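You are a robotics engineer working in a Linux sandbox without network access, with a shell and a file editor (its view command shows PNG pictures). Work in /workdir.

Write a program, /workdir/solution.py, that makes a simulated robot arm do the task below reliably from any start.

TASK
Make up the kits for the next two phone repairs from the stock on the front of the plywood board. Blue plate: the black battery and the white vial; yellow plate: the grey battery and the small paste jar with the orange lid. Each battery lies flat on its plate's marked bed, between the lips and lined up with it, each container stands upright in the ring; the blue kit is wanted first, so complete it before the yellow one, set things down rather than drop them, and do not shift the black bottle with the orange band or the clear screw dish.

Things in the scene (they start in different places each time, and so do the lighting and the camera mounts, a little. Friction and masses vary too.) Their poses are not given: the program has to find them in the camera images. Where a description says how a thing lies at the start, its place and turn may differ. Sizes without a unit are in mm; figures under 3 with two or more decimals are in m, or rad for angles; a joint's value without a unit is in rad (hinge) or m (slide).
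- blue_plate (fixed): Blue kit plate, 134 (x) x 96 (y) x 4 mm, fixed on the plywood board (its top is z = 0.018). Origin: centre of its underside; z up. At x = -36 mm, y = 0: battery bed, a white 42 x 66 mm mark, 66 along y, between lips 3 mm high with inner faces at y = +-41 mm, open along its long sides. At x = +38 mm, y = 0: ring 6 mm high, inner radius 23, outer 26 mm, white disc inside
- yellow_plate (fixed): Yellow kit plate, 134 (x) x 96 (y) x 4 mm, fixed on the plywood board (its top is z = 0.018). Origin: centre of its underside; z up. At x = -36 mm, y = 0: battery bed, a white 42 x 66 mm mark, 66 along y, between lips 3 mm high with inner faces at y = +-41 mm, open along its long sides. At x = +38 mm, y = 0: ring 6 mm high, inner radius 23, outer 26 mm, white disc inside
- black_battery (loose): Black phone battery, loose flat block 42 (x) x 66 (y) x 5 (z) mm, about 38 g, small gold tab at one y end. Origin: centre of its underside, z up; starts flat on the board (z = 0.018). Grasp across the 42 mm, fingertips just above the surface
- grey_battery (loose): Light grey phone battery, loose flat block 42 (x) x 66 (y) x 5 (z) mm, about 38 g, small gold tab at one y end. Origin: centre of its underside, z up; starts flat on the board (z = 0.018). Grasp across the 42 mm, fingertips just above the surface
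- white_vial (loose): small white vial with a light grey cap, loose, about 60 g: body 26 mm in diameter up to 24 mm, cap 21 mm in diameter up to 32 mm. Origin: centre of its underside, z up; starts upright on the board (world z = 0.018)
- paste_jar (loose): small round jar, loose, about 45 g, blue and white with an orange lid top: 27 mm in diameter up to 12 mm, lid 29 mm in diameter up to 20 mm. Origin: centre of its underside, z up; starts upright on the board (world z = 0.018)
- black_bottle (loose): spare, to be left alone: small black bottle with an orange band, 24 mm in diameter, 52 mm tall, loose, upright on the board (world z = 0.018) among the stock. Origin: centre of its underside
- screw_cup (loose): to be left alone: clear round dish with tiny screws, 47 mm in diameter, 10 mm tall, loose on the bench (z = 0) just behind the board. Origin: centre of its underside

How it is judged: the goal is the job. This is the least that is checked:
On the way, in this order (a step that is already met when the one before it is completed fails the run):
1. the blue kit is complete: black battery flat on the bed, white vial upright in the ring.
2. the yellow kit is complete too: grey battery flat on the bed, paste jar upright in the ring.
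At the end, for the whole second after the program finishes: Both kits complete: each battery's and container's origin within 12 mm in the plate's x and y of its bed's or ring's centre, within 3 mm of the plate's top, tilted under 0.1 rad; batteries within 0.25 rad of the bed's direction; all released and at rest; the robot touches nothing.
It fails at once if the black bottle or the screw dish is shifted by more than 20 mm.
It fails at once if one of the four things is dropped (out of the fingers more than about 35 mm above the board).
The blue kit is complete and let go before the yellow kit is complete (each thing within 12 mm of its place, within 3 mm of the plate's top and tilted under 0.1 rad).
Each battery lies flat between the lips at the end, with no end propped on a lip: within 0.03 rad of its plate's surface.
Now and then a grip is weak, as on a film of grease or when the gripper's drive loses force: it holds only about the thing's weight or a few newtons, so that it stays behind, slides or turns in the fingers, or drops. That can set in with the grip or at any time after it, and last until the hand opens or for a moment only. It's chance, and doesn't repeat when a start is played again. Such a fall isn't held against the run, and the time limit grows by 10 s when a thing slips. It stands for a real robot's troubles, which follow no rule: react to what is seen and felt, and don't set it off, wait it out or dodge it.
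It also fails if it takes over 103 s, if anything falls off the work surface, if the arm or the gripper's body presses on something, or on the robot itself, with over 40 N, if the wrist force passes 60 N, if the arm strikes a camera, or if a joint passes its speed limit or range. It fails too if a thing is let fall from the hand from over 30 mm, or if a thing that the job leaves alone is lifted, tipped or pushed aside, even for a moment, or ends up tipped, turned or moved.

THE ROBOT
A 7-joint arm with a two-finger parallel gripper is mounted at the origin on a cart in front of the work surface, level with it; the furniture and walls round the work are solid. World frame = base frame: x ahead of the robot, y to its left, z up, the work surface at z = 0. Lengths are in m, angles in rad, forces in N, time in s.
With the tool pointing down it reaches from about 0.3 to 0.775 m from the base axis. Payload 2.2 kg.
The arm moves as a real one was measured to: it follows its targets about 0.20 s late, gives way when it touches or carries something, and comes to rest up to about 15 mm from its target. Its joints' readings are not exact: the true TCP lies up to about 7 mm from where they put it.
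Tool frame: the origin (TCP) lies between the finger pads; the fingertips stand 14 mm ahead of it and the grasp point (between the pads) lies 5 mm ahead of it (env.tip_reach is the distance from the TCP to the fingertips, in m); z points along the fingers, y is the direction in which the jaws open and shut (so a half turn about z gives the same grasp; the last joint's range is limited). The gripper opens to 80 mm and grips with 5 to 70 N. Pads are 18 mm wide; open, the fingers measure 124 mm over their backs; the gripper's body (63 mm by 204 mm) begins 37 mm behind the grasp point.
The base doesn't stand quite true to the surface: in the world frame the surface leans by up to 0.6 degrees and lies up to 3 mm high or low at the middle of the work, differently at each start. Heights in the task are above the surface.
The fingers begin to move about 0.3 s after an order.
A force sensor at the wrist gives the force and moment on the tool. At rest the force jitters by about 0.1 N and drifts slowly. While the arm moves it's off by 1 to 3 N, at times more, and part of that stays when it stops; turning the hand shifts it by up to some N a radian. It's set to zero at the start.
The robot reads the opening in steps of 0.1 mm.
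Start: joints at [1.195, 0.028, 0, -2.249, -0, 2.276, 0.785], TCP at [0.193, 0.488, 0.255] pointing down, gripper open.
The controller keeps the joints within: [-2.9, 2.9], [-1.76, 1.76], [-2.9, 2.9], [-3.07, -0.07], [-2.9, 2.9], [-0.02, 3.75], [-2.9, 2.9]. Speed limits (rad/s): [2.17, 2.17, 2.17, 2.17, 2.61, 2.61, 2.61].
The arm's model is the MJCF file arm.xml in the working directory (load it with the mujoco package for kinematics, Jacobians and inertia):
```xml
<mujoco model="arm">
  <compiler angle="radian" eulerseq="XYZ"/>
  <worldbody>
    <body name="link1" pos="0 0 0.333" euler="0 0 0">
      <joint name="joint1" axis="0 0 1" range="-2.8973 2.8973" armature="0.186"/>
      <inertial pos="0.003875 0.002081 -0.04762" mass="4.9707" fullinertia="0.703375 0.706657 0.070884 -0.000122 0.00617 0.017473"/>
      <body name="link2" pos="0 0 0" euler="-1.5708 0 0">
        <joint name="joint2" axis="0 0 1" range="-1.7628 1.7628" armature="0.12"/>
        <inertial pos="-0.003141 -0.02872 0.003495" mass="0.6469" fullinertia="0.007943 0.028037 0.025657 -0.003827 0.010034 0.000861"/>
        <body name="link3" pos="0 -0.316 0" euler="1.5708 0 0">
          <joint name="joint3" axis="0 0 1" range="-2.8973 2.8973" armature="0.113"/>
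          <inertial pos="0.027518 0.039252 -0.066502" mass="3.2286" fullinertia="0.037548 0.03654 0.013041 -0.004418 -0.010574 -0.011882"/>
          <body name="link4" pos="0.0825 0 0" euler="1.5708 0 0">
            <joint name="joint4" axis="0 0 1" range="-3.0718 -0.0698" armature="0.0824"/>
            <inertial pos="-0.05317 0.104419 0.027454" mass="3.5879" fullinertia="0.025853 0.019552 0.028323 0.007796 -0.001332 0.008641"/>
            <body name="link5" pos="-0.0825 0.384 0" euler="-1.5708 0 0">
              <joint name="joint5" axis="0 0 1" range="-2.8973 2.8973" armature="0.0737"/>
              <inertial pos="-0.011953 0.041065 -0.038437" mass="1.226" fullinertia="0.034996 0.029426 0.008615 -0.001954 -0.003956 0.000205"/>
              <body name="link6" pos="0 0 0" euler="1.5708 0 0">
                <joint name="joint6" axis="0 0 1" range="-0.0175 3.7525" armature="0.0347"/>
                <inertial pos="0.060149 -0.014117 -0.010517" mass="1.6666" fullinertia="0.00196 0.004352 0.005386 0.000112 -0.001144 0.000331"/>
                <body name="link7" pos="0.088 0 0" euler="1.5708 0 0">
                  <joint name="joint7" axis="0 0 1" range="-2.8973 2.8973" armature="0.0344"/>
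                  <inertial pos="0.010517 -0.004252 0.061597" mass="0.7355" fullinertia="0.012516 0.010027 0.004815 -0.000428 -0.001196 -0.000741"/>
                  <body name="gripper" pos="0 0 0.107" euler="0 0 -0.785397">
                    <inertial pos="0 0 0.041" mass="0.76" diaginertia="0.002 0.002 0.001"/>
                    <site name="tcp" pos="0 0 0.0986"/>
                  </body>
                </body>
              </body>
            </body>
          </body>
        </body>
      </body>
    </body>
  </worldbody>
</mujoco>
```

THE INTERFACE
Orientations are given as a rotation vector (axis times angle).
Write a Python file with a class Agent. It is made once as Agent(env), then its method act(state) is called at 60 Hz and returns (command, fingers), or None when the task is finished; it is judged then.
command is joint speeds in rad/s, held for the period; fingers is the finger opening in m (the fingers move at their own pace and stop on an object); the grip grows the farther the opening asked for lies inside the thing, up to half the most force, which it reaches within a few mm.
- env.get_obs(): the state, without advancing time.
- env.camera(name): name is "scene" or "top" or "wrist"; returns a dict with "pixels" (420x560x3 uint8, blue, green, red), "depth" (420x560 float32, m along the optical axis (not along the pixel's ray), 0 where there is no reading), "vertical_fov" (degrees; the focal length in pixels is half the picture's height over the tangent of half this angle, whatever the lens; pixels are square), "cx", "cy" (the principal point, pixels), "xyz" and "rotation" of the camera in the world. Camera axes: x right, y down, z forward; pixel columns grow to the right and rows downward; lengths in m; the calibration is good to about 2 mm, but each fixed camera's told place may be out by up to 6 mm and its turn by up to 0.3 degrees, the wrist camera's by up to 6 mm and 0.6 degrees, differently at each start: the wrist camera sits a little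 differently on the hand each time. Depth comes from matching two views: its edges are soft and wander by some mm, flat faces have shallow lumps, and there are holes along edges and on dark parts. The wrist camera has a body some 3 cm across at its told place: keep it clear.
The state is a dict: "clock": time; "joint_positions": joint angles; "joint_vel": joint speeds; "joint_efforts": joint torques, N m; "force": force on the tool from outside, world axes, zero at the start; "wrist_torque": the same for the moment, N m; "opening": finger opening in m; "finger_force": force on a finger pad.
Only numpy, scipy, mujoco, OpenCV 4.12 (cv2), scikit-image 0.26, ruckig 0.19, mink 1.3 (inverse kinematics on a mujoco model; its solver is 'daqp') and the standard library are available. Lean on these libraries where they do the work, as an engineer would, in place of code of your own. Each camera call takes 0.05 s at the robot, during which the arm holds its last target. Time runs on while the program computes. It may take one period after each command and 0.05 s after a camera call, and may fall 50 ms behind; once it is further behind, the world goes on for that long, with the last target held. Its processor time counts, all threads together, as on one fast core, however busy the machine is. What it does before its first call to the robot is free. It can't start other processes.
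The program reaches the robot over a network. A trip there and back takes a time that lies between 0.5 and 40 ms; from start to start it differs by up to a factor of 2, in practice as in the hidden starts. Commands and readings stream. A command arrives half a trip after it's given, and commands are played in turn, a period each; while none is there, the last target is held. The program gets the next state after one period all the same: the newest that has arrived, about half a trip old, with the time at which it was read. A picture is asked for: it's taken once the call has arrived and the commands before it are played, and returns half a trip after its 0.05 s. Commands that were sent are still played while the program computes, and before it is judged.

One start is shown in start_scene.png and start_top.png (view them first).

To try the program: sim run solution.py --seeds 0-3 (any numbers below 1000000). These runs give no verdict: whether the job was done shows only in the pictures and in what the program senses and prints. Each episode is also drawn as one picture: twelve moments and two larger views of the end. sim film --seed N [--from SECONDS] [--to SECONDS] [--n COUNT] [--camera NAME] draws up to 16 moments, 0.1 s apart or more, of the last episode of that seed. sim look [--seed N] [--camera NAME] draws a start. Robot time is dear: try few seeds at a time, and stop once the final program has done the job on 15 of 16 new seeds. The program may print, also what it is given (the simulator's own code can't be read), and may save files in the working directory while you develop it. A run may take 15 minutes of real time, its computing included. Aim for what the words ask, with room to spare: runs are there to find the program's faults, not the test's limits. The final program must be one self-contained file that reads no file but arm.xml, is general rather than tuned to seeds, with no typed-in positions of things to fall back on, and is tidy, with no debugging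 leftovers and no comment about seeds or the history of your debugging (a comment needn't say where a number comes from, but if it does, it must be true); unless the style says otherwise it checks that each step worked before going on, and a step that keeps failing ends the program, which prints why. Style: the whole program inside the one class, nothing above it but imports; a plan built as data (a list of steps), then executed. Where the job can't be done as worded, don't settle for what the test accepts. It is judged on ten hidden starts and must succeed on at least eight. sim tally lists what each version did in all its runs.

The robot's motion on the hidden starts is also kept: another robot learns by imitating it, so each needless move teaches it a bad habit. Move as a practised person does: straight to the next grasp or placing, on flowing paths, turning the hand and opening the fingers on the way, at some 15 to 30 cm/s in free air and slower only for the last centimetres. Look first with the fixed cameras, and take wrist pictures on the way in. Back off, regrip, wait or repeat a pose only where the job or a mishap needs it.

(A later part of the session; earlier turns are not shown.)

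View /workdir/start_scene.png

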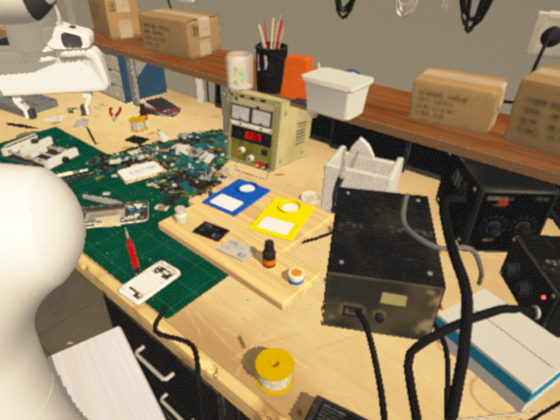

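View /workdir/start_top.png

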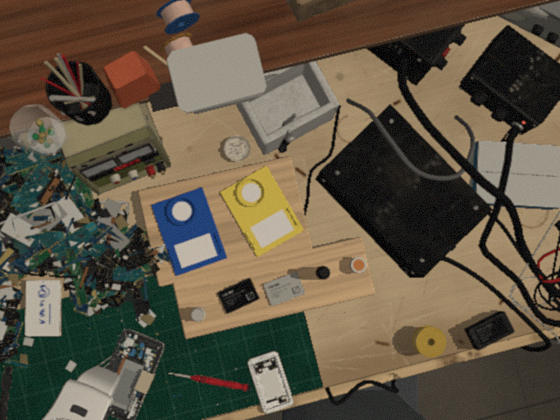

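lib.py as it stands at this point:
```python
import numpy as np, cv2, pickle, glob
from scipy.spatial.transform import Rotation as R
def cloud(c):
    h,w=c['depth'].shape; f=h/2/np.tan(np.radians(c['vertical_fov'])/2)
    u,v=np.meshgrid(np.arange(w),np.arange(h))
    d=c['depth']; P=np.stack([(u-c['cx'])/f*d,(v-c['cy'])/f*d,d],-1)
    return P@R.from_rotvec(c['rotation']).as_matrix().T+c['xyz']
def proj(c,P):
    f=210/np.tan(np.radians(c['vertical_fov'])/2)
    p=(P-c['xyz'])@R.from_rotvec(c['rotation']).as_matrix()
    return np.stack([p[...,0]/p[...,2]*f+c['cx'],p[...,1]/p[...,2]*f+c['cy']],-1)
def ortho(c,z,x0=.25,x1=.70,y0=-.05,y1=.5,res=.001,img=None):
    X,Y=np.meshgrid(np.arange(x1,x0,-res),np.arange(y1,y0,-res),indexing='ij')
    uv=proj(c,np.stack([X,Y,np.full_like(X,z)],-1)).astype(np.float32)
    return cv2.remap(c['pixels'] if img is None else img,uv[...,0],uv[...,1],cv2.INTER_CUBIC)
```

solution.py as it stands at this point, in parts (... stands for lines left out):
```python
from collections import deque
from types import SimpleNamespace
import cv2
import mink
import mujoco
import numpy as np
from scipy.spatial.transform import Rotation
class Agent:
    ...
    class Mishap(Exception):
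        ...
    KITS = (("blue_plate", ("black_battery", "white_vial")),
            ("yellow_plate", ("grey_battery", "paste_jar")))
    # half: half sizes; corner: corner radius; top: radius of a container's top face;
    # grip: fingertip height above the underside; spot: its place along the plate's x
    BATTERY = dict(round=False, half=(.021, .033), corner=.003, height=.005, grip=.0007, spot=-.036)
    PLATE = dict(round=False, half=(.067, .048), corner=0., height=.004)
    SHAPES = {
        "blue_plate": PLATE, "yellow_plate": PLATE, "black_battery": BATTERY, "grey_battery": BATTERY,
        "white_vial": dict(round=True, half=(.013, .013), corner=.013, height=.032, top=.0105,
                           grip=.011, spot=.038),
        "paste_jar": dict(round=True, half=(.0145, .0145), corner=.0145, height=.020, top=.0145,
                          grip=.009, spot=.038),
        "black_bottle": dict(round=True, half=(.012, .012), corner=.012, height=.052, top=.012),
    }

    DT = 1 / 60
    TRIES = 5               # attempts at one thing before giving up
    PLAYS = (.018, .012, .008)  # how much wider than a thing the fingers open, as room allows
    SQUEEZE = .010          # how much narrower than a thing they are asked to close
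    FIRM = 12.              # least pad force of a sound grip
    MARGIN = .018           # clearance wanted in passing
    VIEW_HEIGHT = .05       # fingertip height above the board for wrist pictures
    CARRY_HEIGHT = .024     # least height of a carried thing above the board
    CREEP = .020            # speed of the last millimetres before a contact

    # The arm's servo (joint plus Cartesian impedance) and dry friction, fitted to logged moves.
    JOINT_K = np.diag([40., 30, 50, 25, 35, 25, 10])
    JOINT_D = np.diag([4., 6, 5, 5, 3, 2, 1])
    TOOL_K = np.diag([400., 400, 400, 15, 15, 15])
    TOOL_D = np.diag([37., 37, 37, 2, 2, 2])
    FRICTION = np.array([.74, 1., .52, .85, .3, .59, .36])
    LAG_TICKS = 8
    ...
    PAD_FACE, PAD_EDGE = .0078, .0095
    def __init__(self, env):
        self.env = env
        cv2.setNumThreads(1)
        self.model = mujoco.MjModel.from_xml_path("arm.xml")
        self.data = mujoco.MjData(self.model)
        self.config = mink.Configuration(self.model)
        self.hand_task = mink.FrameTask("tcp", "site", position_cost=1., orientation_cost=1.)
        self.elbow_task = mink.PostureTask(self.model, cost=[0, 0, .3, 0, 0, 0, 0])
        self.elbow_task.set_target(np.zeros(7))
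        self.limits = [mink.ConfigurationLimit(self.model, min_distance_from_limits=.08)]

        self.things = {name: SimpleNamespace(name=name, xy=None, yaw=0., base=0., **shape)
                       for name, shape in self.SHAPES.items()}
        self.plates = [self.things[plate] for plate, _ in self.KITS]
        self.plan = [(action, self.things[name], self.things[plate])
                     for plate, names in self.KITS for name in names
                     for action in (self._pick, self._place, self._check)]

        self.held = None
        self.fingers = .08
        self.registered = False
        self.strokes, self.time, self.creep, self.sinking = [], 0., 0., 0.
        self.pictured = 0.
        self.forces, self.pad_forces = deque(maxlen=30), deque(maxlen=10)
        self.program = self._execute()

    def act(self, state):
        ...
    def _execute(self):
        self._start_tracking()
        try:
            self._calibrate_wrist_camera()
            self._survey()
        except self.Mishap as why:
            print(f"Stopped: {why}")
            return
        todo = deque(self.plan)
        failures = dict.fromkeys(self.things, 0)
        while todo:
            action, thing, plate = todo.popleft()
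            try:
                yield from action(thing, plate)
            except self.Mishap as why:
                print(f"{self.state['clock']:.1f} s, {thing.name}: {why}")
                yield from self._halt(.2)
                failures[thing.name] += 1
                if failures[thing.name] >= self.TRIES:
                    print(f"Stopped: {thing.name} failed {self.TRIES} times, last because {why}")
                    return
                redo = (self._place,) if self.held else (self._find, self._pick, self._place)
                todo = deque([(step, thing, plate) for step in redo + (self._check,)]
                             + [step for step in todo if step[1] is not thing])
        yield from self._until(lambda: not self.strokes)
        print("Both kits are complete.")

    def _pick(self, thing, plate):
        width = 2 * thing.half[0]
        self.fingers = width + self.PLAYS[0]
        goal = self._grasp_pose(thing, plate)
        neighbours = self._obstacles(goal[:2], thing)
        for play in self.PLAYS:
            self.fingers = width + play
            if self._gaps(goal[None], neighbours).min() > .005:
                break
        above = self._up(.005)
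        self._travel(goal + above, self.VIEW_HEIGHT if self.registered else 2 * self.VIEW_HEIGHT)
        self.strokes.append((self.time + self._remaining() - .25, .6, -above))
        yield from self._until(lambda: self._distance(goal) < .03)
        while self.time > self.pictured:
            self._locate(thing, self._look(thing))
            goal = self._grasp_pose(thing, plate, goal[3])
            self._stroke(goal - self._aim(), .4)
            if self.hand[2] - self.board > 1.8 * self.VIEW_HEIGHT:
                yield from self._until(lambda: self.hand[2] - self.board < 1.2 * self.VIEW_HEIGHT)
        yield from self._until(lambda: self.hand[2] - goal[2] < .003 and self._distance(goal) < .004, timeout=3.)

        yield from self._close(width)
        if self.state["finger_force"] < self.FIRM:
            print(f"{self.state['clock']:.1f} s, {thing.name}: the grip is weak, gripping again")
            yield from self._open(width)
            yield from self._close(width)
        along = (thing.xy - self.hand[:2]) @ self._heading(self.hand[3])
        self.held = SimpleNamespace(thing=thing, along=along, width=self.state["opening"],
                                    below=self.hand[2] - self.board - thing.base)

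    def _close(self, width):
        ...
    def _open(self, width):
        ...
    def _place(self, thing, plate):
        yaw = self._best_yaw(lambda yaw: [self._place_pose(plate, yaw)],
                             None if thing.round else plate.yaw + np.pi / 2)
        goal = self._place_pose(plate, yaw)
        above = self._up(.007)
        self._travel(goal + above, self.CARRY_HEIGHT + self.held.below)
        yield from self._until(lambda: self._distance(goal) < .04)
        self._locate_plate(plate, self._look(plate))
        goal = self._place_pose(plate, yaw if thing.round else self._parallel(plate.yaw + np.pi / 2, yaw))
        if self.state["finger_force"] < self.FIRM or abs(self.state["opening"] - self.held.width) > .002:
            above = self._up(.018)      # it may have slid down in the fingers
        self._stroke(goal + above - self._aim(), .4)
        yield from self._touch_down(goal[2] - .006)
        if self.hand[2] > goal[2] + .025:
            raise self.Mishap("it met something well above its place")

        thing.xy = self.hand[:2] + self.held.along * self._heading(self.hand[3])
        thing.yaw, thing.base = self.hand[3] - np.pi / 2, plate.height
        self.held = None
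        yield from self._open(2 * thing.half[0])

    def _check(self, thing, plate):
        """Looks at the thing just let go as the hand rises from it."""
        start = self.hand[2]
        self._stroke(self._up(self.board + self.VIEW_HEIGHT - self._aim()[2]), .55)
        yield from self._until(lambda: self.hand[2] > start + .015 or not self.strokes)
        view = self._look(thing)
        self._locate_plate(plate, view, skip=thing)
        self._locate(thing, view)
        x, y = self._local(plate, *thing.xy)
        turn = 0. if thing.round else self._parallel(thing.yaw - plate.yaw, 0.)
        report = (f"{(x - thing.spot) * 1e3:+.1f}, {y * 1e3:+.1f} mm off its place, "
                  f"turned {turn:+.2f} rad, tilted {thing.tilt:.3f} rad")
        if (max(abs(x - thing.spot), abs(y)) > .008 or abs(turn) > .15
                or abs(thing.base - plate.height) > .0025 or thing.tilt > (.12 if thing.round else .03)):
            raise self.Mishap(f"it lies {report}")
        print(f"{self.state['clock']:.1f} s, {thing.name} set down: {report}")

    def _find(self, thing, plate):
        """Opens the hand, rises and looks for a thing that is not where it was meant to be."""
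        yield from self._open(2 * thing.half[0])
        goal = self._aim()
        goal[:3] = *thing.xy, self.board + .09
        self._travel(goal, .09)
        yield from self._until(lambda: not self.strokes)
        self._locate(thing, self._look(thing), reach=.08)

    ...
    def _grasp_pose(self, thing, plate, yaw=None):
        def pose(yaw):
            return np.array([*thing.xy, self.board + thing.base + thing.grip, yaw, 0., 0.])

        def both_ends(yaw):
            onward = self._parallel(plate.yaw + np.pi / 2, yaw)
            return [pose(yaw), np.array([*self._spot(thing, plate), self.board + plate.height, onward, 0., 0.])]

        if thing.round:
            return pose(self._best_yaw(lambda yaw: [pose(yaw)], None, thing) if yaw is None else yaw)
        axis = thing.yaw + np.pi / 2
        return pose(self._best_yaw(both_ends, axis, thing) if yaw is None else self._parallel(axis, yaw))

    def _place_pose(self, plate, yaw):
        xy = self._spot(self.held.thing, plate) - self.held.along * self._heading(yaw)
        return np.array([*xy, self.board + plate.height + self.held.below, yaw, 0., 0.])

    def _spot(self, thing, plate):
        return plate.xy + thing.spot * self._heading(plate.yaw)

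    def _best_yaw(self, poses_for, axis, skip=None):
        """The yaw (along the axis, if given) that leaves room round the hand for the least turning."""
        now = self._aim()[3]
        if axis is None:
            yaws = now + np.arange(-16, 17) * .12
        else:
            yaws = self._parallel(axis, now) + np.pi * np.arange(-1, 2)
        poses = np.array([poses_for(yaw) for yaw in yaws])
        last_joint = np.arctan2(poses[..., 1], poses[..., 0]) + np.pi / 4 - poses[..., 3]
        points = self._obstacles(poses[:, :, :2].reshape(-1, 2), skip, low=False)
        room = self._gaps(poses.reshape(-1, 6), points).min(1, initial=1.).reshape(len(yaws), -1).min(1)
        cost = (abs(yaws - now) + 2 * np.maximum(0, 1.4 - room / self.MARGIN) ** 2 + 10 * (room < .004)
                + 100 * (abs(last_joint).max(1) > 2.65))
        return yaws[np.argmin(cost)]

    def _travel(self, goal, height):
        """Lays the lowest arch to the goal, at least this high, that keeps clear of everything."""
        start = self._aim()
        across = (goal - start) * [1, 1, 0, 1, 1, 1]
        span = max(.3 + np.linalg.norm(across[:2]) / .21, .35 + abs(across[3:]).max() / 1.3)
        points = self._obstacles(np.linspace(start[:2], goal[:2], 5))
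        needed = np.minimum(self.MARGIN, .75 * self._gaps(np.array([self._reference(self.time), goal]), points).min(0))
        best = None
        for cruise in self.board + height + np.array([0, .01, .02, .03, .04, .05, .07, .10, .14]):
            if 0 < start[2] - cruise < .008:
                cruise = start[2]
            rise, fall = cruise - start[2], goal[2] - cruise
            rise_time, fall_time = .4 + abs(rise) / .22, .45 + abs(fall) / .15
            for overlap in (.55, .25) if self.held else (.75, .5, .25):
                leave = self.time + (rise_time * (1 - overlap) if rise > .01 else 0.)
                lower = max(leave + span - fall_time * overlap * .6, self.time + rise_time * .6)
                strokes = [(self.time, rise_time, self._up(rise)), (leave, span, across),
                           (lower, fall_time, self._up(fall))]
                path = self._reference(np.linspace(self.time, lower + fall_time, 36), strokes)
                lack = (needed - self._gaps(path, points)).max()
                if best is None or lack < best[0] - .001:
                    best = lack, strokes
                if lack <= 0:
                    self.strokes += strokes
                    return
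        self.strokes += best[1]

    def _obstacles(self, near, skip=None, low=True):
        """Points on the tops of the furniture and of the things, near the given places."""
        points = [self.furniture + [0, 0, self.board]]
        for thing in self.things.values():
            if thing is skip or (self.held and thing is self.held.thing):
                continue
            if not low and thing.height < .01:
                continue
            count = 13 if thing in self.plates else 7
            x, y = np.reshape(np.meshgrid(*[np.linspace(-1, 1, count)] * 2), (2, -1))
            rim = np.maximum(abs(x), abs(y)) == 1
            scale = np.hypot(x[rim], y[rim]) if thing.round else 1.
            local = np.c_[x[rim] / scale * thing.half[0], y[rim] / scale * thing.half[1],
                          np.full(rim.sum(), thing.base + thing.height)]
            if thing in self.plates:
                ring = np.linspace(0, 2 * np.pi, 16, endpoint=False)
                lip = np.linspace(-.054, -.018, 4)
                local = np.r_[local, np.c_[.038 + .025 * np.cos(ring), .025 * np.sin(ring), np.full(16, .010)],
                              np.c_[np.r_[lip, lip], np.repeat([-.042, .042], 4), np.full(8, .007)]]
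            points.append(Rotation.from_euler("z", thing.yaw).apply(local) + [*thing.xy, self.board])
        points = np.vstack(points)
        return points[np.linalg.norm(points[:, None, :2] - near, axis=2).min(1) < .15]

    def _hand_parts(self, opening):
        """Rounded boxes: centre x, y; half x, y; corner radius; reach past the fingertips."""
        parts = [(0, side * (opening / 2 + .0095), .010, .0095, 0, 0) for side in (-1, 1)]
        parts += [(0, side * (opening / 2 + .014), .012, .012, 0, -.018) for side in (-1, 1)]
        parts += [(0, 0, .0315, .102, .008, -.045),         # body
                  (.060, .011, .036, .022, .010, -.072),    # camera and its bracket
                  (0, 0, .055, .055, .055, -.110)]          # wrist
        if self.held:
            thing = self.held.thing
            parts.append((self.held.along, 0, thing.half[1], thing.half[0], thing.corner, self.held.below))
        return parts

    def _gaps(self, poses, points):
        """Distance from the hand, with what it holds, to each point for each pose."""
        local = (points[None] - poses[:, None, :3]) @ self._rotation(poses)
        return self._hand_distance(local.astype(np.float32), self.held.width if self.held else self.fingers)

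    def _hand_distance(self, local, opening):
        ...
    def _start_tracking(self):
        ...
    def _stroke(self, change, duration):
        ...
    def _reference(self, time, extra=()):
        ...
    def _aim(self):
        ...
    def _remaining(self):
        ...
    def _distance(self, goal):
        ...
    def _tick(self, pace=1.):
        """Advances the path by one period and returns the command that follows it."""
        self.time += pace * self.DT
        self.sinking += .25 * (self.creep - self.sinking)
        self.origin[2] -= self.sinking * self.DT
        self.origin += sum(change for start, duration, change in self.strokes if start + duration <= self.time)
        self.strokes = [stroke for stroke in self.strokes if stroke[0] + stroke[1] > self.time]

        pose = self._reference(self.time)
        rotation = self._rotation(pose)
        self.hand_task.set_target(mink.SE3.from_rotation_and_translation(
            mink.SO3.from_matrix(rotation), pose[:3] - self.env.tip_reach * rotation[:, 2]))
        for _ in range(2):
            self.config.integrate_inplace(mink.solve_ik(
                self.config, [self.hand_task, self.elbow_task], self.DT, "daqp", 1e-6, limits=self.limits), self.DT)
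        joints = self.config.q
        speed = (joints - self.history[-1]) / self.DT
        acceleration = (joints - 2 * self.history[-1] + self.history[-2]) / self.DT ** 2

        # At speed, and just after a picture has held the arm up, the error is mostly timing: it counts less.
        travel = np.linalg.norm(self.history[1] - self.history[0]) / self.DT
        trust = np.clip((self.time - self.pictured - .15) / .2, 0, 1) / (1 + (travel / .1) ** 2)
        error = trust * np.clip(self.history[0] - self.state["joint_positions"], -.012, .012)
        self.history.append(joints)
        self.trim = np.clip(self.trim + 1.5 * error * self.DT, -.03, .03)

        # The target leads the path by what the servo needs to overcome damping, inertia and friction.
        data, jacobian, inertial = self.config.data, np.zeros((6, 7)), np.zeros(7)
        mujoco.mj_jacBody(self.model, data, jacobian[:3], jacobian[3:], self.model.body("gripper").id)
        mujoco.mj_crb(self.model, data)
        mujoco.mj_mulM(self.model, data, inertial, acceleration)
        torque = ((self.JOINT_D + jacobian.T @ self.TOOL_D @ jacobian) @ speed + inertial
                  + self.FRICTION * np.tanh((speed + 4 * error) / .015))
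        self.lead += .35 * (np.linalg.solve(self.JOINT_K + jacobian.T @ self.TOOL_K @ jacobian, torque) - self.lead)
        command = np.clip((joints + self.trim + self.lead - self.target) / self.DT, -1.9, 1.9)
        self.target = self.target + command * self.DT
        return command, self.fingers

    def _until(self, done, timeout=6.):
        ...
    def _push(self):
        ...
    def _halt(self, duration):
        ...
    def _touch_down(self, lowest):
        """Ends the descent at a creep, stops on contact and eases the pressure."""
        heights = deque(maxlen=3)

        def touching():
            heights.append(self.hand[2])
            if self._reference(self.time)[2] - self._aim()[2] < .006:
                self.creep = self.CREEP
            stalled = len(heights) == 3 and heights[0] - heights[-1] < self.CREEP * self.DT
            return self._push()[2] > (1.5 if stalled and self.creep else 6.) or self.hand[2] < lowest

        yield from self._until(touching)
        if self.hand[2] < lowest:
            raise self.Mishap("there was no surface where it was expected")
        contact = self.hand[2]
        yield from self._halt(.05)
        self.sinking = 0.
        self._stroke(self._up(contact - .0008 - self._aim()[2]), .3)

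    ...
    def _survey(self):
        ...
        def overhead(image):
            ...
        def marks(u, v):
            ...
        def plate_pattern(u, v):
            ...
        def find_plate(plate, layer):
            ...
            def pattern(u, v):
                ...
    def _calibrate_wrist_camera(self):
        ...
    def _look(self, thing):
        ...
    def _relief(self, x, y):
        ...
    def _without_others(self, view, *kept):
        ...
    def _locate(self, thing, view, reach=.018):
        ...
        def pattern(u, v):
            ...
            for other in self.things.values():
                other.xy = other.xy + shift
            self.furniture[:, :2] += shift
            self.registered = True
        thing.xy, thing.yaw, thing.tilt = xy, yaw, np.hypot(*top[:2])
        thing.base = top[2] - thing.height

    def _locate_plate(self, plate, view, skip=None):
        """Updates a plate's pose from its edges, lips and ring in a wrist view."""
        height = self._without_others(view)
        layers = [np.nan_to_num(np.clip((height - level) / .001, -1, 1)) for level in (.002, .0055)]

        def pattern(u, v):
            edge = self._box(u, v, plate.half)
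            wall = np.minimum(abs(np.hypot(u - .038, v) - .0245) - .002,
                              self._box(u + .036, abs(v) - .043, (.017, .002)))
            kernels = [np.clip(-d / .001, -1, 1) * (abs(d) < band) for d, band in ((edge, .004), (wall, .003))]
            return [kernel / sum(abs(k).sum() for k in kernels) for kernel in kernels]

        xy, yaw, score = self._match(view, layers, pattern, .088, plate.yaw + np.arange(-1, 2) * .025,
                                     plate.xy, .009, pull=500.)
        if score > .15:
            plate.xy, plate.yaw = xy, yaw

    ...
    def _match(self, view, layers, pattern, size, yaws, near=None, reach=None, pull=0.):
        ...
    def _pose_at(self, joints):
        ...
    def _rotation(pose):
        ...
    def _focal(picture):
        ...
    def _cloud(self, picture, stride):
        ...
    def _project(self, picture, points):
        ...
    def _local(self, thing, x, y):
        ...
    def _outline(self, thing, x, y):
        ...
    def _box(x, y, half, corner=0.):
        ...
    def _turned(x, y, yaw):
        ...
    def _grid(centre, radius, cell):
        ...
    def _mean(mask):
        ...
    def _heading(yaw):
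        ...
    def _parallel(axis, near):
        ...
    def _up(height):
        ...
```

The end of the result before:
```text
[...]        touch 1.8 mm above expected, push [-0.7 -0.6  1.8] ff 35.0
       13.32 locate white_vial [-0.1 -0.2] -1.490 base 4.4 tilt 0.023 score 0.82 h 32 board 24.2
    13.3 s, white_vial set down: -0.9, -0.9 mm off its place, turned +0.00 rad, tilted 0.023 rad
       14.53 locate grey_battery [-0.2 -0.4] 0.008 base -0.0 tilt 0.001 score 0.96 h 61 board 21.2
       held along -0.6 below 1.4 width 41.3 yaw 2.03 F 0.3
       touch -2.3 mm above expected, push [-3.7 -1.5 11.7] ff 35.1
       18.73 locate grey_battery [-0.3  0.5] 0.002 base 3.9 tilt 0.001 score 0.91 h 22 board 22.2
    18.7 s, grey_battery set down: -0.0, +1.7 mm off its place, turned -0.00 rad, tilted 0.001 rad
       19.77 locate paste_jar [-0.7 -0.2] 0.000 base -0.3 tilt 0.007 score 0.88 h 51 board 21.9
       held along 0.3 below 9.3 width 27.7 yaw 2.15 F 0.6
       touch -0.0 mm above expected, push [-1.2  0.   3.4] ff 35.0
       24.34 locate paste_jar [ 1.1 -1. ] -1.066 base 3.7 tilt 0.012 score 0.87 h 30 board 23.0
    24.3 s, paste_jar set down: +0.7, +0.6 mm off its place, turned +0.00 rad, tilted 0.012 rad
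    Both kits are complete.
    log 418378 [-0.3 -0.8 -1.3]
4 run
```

```bash
cd /workdir; cat > plot.py <<'E'
import pickle,sys,numpy as np,cv2,solution
class Env:
    tip_reach=.0136
    def camera(s,n): return s.p[n]
rows=[]
for k in sys.argv[1:]:
    log,pics=pickle.load(open('logs/%s.pk'%k,'rb'))
    t=np.array([l[0]['clock'] for l in log]); H=np.array([l[1] for l in log]); v=np.linalg.norm(np.diff(H[:,:3],axis=0),axis=1)/np.diff(t).clip(1e-3)
    im=np.full((300,1900,3),255,np.uint8); sx=1900/t[-1]
    def pl(y,c,tt=t): cv2.polylines(im,[np.c_[tt*sx,299-y].astype(np.int32)],False,c,1,cv2.LINE_AA)
    for y in (0,100,200): pl(t*0+y,(220,220,220))
    pl(v*700,(0,0,255),t[1:]); pl(H[:,2]*1500,(255,0,0)); pl(H[:,3]*100,(0,160,0)); pl(np.array([l[0]['opening'] for l in log])*1000,(0,0,0))
    pl(np.array([np.abs(l[3][0]).max() if l[3] else 0 for l in log])*100,(200,160,200))
    for p in pics: cv2.circle(im,(int(p['state']['clock']*sx),5),3,(0,0,0),-1)
    rows.append(im)
    e=Env(); e.p={'top':pics[1]['p']}; a=solution.Agent(e); a.hand=H[0]; a._survey(); sh=pics[3]['things']['black_bottle'].xy-a.things['black_bottle'].xy
    a.board=pics[3]['board']; F=a.furniture+[*sh,a.board]; b=pics[3]['things']['black_bottle']; an=np.arange(16)*np.pi/8
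    B=np.c_[b.xy[0]+.012*np.cos(an),b.xy[1]+.012*np.sin(an),an*0+.052+a.board]; a.fingers=.05
    g=a._gaps(H[::3],F).min(1); gb=a._gaps(H[::3],B).min(1)
    print(k,'furniture %.0f at %.1f  bottle %.0f at %.1f vmax %.2f'%(g.min()*1e3,t[::3][g.argmin()],gb.min()*1e3,t[::3][gb.argmin()],v.max()))
cv2.imwrite('a.png',np.vstack(rows))
E
python plot.py 433517 400255 417632 418378
```

View /workdir/a.png

```text
433517 furniture 16 at 1.4  bottle 7 at 8.7 vmax 0.33
400255 furniture 7 at 19.0  bottle 9 at 18.4 vmax 0.34
417632 furniture 19 at 1.1  bottle 0 at 15.7 vmax 0.34
418378 furniture 18 at 10.2  bottle 0 at 17.9 vmax 0.34
```

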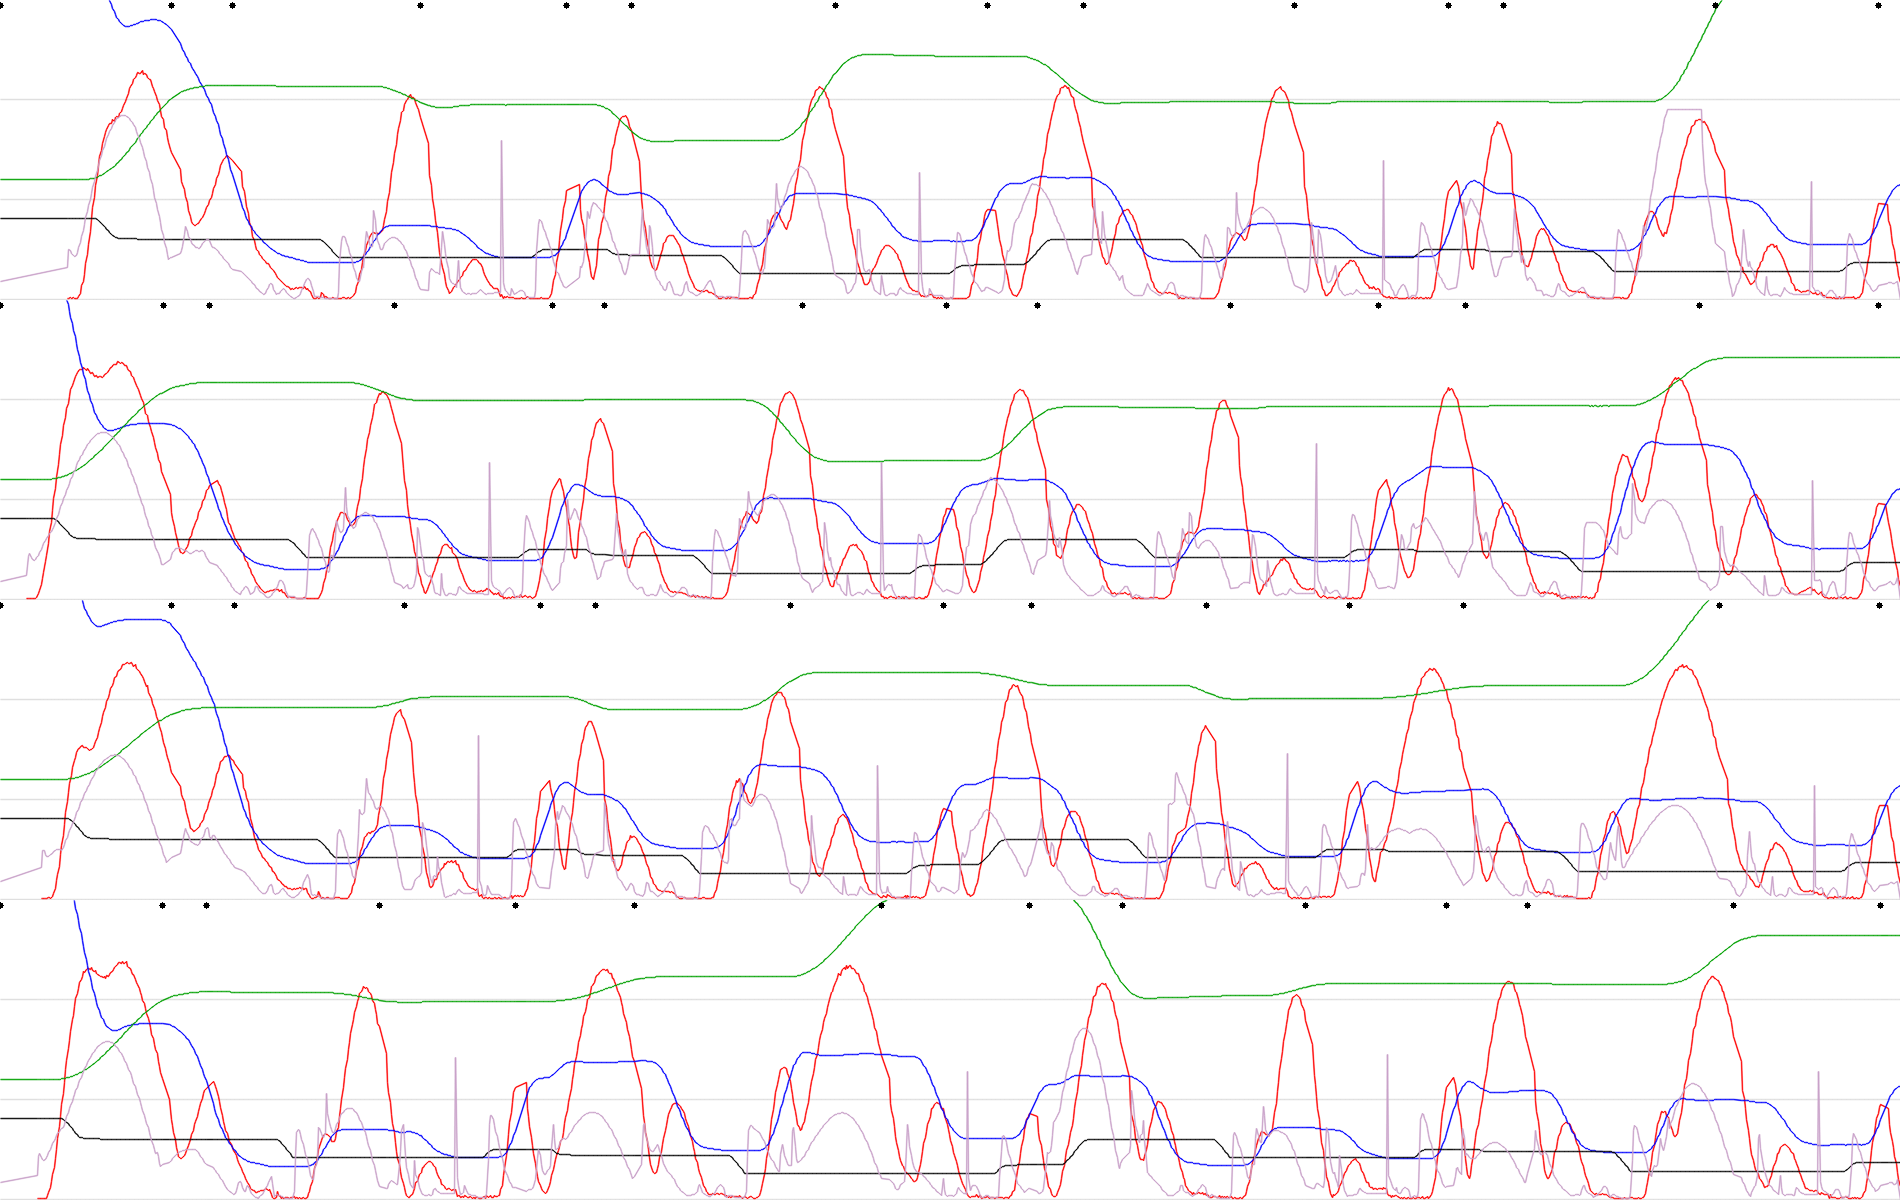

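```bash
cd /workdir; sim tally | tail -8; cat > geo.py <<'E'
from lib import *
import solution
np.set_printoptions(suppress=True,linewidth=200,precision=0)
class Env:
    tip_reach=.0136
    def __init__(s,d): s.d=d
    def camera(s,n): return s.d[n]
for f in sorted(glob.glob('data/*.pkl')):
    d=pickle.load(open(f,'rb')); a=solution.Agent(Env(d)); a.hand=a._pose_at(d['st']['joint_positions']); a._survey(); T=a.things; b=T['black_bottle']
    print(f,'bottle in bed frames (along jaw, along battery):',[np.array(a._local(p,*b.xy))*1e3+[36,0] for p in a.plates],'in battery frames',[np.array(a._local(T[n],*b.xy))*1e3 for n in('black_battery','grey_battery')])
E
python geo.py; sim film --seed 6 --from 14.9 --to 16.4 --n 6 --camera scene
```

```text
version 1, probe.py: 2 runs, on seeds 0-1; peak wrist force 0 N, highest fall 0 mm, largest shift of a thing to be left alone 0 mm
version 2, probe.py: 8 runs, on seeds 2-9; peak wrist force 0 N, highest fall 0 mm, largest shift of a thing to be left alone 0 mm
version 3, probe2.py: 2 runs, on seeds 0-1; peak wrist force 13 N, highest fall 0 mm, largest shift of a thing to be left alone 0 mm
version 4, dev.py: 1 runs, on seeds 0; peak wrist force 14 N, highest fall 0 mm, largest shift of a thing to be left alone 0 mm
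version 5, dev.py: 4 runs, on seeds 0-3; peak wrist force 11 N, highest fall 0 mm, largest shift of a thing to be left alone 0 mm
version 6, dev.py: 4 runs, on seeds 4-7; peak wrist force 6 N, highest fall 0 mm, largest shift of a thing to be left alone 0 mm
The program as it stands hasn't run.
data/c400255.pkl bottle in bed frames (along jaw, along battery): [array([-106., -180.]), array([-88., -61.])] in battery frames [array([ -5., -65.]), array([   6., -154.])]
data/c403644.pkl bottle in bed frames (along jaw, along battery): [array([-62., 179.]), array([-107.,   43.])] in battery frames [array([-0., 69.]), array([  4., 150.])]
data/c406858.pkl bottle in bed frames (along jaw, along battery): [array([-76.,  56.]), array([-60., 188.])] in battery frames [array([ 42., 142.]), array([ 6., 70.])]
data/c407228.pkl bottle in bed frames (along jaw, along battery): [array([-86., 153.]), array([-109.,   11.])] in battery frames [array([18., 56.]), array([  8., 139.])]
data/c411253.pkl bottle in bed frames (along jaw, along battery): [array([-134., -170.]), array([-91., -51.])] in battery frames [array([ -28., -153.]), array([ -5., -70.])]
data/c417632.pkl bottle in bed frames (along jaw, along battery): [array([-65., 171.]), array([-95.,  36.])] in battery frames [array([ 29., 144.]), array([ 1., 62.])]
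data/c418378.pkl bottle in bed frames (along jaw, along battery): [array([-123., -194.]), array([-114.,  -30.])] in battery frames [array([ -4., -68.]), array([ -12., -153.])]
data/c433517.pkl bottle in bed frames (along jaw, along battery): [array([-121., -106.]), array([-137., -246.])] in battery frames [array([ -57., -204.]), array([ -16., -119.])]
data/s0_76587.pkl bottle in bed frames (along jaw, along battery): [array([-78.,  54.]), array([-63., 163.])] in battery frames [array([ 37., 137.]), array([19., 61.])]
data/s1_76778.pkl bottle in bed frames (along jaw, along battery): [array([-100., -117.]), array([-171., -225.])] in battery frames [array([ -34., -214.]), array([ -46., -121.])]
picture: /workdir/pics/part_0_6.png
```

View /workdir/pics/part_0_6.png

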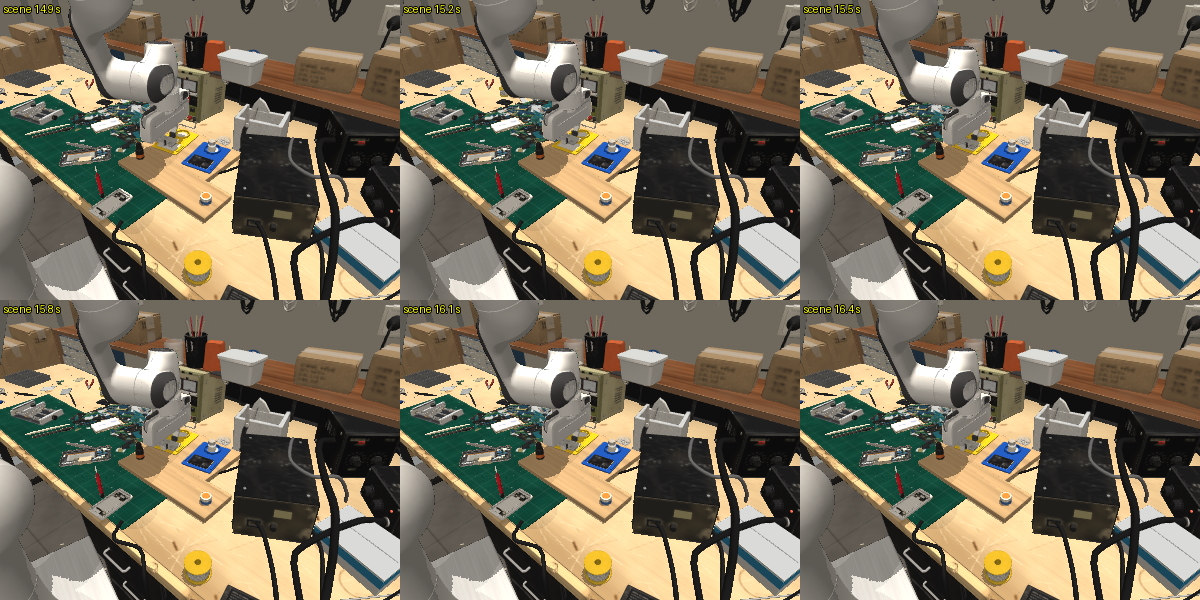

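```bash
cd /workdir; python - <<'E'
s=open('solution.py').read()
def rep(a,b):
    global s
    assert s.count(a)==1,(a,s.count(a))
    s=s.replace(a,b)
def between(a,b,new):
    global s
    i=s.index(a); j=s.index(b,i); s=s[:i]+new+s[j:]
rep("grip=.011,","grip=.0125,"); rep("grip=.009,","grip=.010,")
between("        self.plan = [","\n        self.held = None","""        # Each thing's placing is checked as the hand leaves for the next one.
        self.plan, check = [], []
        for plate, names in self.KITS:
            for name in names:
                job = self.things[name], self.things[plate]
                self.plan += [(self._reach, *job), *check, (self._grasp, *job), (self._place, *job)]
                check = [(self._check, *job)]
        self.plan += [(self._withdraw, *job), *check]
""")
rep("yield from action(thing, plate)","yield from action(thing, plate) or ()")
between("                redo = (","        yield from self._until(lambda: not self.strokes)\n        print(","""                resume = self._place if self.held else self._reach
                todo = deque(self.plan[[step[0] == resume and step[1] is thing for step in self.plan].index(True):])
                if not self.held:
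                    todo.appendleft((self._find, thing, plate))
""")
rep("""        yield from self._until(lambda: not self.strokes)
        print("Both""","""        while self.strokes:
            yield self._tick()
        print("Both""")
rep("""            action, thing, plate = todo.popleft()
""","""            action, thing, plate = todo.popleft()
            if action == self._check and not thing.unchecked:
                continue
""")
rep("yaw=0., base=0., **shape","yaw=0., base=0., unchecked=False, **shape")
between("    def _pick(","        while self.time > self.pictured",'''    def _reach(self, thing, plate):
        """Chooses the grasp and lays the path to it."""
        width = 2 * thing.half[0]
        self.grasp = self._grasp_pose(thing, plate)
        neighbours = self._obstacles(self.grasp[:2], thing)
        self.jaw = next((width + play for play in self.PLAYS
                         if self._gaps(self.grasp[None], neighbours, width + play).min() > .005),
                        width + self.PLAYS[-1])
        above = self._up(.005)
        self._travel(self.grasp + above, self.VIEW_HEIGHT * (1 if self.registered else 2), self.jaw)
        self.strokes.append((self.time + self._remaining() - .25, .6, -above))

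    def _grasp(self, thing, plate):
        """Corrects the path by wrist pictures on the way in, and grips."""
        goal, width, self.fingers = self.grasp, 2 * thing.half[0], self.jaw
        yield from self._until(lambda: self._distance(goal) < .045
                               and (goal - self.hand)[:2] @ self._heading(goal[3]) > -.018)
''')
between("        yaw = self._best_yaw(lambda yaw: [self._place_pose","        if self.state[\"finger_force\"] < self.FIRM or abs",'''        """Carries the held thing to its place, lowers it until it touches and lets go."""
        yaw = self._best_yaw(lambda yaw: [self._place_pose(plate, yaw, 0.)], self.held.width,
                             None if thing.round else plate.yaw + np.pi / 2)
        roll = 0. if thing.round else self._best_roll(plate, yaw)
        goal = self._place_pose(plate, yaw, roll)
        above = self._up(.007)
        self._travel(goal + above, self.CARRY_HEIGHT + self.held.below, self.held.width)
        yield from self._until(lambda: self._distance(goal) < .045)
        self._locate_plate(plate, self._look(plate))
        goal = self._place_pose(plate, yaw if thing.round else self._parallel(plate.yaw + np.pi / 2, yaw), roll)
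''')
rep("""        self.held = None
        yield from self._open(2 * thing.half[0])
""","""        self.held, thing.unchecked = None, True
        yield from self._open(2 * thing.half[0])

    def _withdraw(self, thing, plate):
        self._stroke(self._up(self.board + 1.2 * self.VIEW_HEIGHT - self._aim()[2]), .6)
""")
between("        start = self.hand[2]\n","        view = self._look(thing)","""        start, thing.unchecked = self.hand, False
        yield from self._until(lambda: self.hand[2] > start[2] + .016 or self._distance(start) > .004)
""")
rep("view, skip=thing)","view)"); rep("plate, view, skip=None)","plate, view)")
rep("""        goal = self._aim()
        goal[:3] = *thing.xy, self.board + .09
        self._travel(goal, .09)
""","""        thing.unchecked = False
        self._travel(np.array([*thing.xy, self.board + .09, self._aim()[3], 0., 0.]), .09, self.fingers)
""")
rep("""        if thing.round:
            return pose(self._best_yaw(lambda yaw: [pose(yaw)], None, thing) if""","""        opening = 2 * thing.half[0] + self.PLAYS[0]
        if thing.round:
            return pose(self._best_yaw(lambda yaw: [pose(yaw)], opening, None, thing) if""")
rep("self._best_yaw(both_ends, axis, thing)","self._best_yaw(both_ends, opening, axis, thing)")
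rep("self.board + plate.height, onward","self.board + .02, onward")
between("    def _place_pose","    def _spot",'''    def _place_pose(self, plate, yaw, roll):
        xy = self._spot(self.held.thing, plate) - self.held.along * self._heading(yaw)
        lower_tip = abs(roll) * (self.held.width / 2 + self.FINGER)
        return np.array([*xy, self.board + plate.height + max(self.held.below, lower_tip), yaw, 0., roll])

    def _best_roll(self, plate, yaw):
        """The gripper's body is about as high as the bottle: if it would be over it, that end is tipped up."""
        poses = np.array([self._place_pose(plate, yaw, roll) for roll in (0, -.04, .04, -.07, .07, -.1, .1)])
        room = self._gaps(poses, self._obstacles(poses[0, :2], low=False), self.held.width).min(1, initial=1.)
        return poses[np.argmax(np.minimum(room, .006)), 5]

''')
rep("    FIRM = 12.","    FINGER = .019           # thickness of a fingertip\n    FIRM = 12.")
rep("opening / 2 + .0095), .010, .0095, 0, 0)","opening + self.FINGER) / 2, .010, self.FINGER / 2, 0, 0)")
rep("poses_for, axis, skip","poses_for, opening, axis, skip")
rep("poses.reshape(-1, 6), points).min(1, i","poses.reshape(-1, 6), points, opening).min(1, i")
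between("    def _travel(","    def _obstacles",'''    def _travel(self, goal, height, opening):
        """Lays a low, rounded arch to the goal, at least this high, that keeps clear of everything."""
        start = self._aim()
        across = (goal - start) * [1, 1, 0, 1, 1, 1]
        span = max(.35 + np.linalg.norm(across[:2]) / .21, .35 + abs(across[3:]).max())
        points = self._obstacles(np.linspace(start[:2], goal[:2], 5))
        openings = np.repeat([opening if self.held else self.fingers, opening], 18)[:, None]
        at_ends = self._gaps(np.array([self._reference(self.time), goal]), points, openings[[0, -1]]).min(0)
        needed = np.minimum(self.MARGIN, .75 * at_ends)
        # How much of the rise comes before the crossing, and how long before its end the descent begins.
        corners = ((.3 if self.held else .1, .55), (.4, .4), (.65, .2))
        options = sorted((extra + .025 * rank, extra, corner) for rank, corner in enumerate(corners)
                         for extra in (0, .01, .02, .03, .045, .06, .08, .11, .15))
        best = None
        for _, extra, (wait, early) in options:
            cruise = self.board + height + extra
            rise, fall = cruise - start[2], goal[2] - cruise
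            rise_time = .45 + abs(rise) / .22 if rise > 0 else span
            fall_time = .55 + abs(fall) / .15
            leave = self.time + (wait * rise_time if rise > .01 else 0.)
            lower = max(leave + span - early, self.time + .6 * rise_time)
            strokes = [(self.time, rise_time, self._up(rise)), (leave, span, across),
                       (lower, fall_time, self._up(fall))]
            path = self._reference(np.linspace(self.time, leave + span + .1, len(openings)), strokes)
            lack = (needed - self._gaps(path, points, openings)).max()
            if best is None or lack < best[0] - .001:
                best = lack, strokes
            if best[0] <= .001:
                break
        self.strokes += best[1]

''')
rep("def _gaps(self, poses, points):","def _gaps(self, poses, points, opening):")
rep("self._hand_distance(local.astype(np.float32), self.held.width if self.held else self.fingers)","self._hand_distance(local.astype(np.float32), np.float32(opening))")
rep("""        self.sinking = 0.
        self._stroke(self._up(contact - .0008 -""","""        self._stroke(self._up(contact -""")
rep("-1.9, 1.9)","-2., 2.)")
open('solution.py','w').write(s)
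E
sed -i 's/a._gaps(H\[::3\],F)/a._gaps(H[::3],F,.05)/; s/a._gaps(H\[::3\],B)/a._gaps(H[::3],B,.05)/' plot.py
python - <<'E'
import pickle,numpy as np,solution
class Env:
    tip_reach=.0136
    def camera(s,n): return s.p[n]
for k in ('433517','417632'):
    log,pics=pickle.load(open('/workdir/logs/%s.pk'%k,'rb')); H=np.array([l[1] for l in log])
    e=Env(); e.p={'top':pics[1]['p']}; a=solution.Agent(e); a.hand=H[0]; a._survey(); F=a.furniture
    print(F[(F[:,0]<.42)&(F[:,1]>.2)&(F[:,1]<.55)].round(3))
E
```

```text
[[0.194 0.476 0.091]
 [0.202 0.466 0.148]
 [0.197 0.476 0.092]
 [0.208 0.47  0.132]
 [0.234 0.479 0.045]
 [0.245 0.477 0.081]
 [0.251 0.466 0.143]
 [0.254 0.476 0.117]
 [0.255 0.486 0.1  ]
 [0.251 0.495 0.063]
 [0.253 0.535 0.076]
 [0.26  0.518 0.139]
 [0.255 0.528 0.105]]
[[0.168 0.487 0.102]
 [0.171 0.496 0.064]
 [0.179 0.485 0.125]
 [0.187 0.481 0.147]
 [0.198 0.476 0.149]]
```

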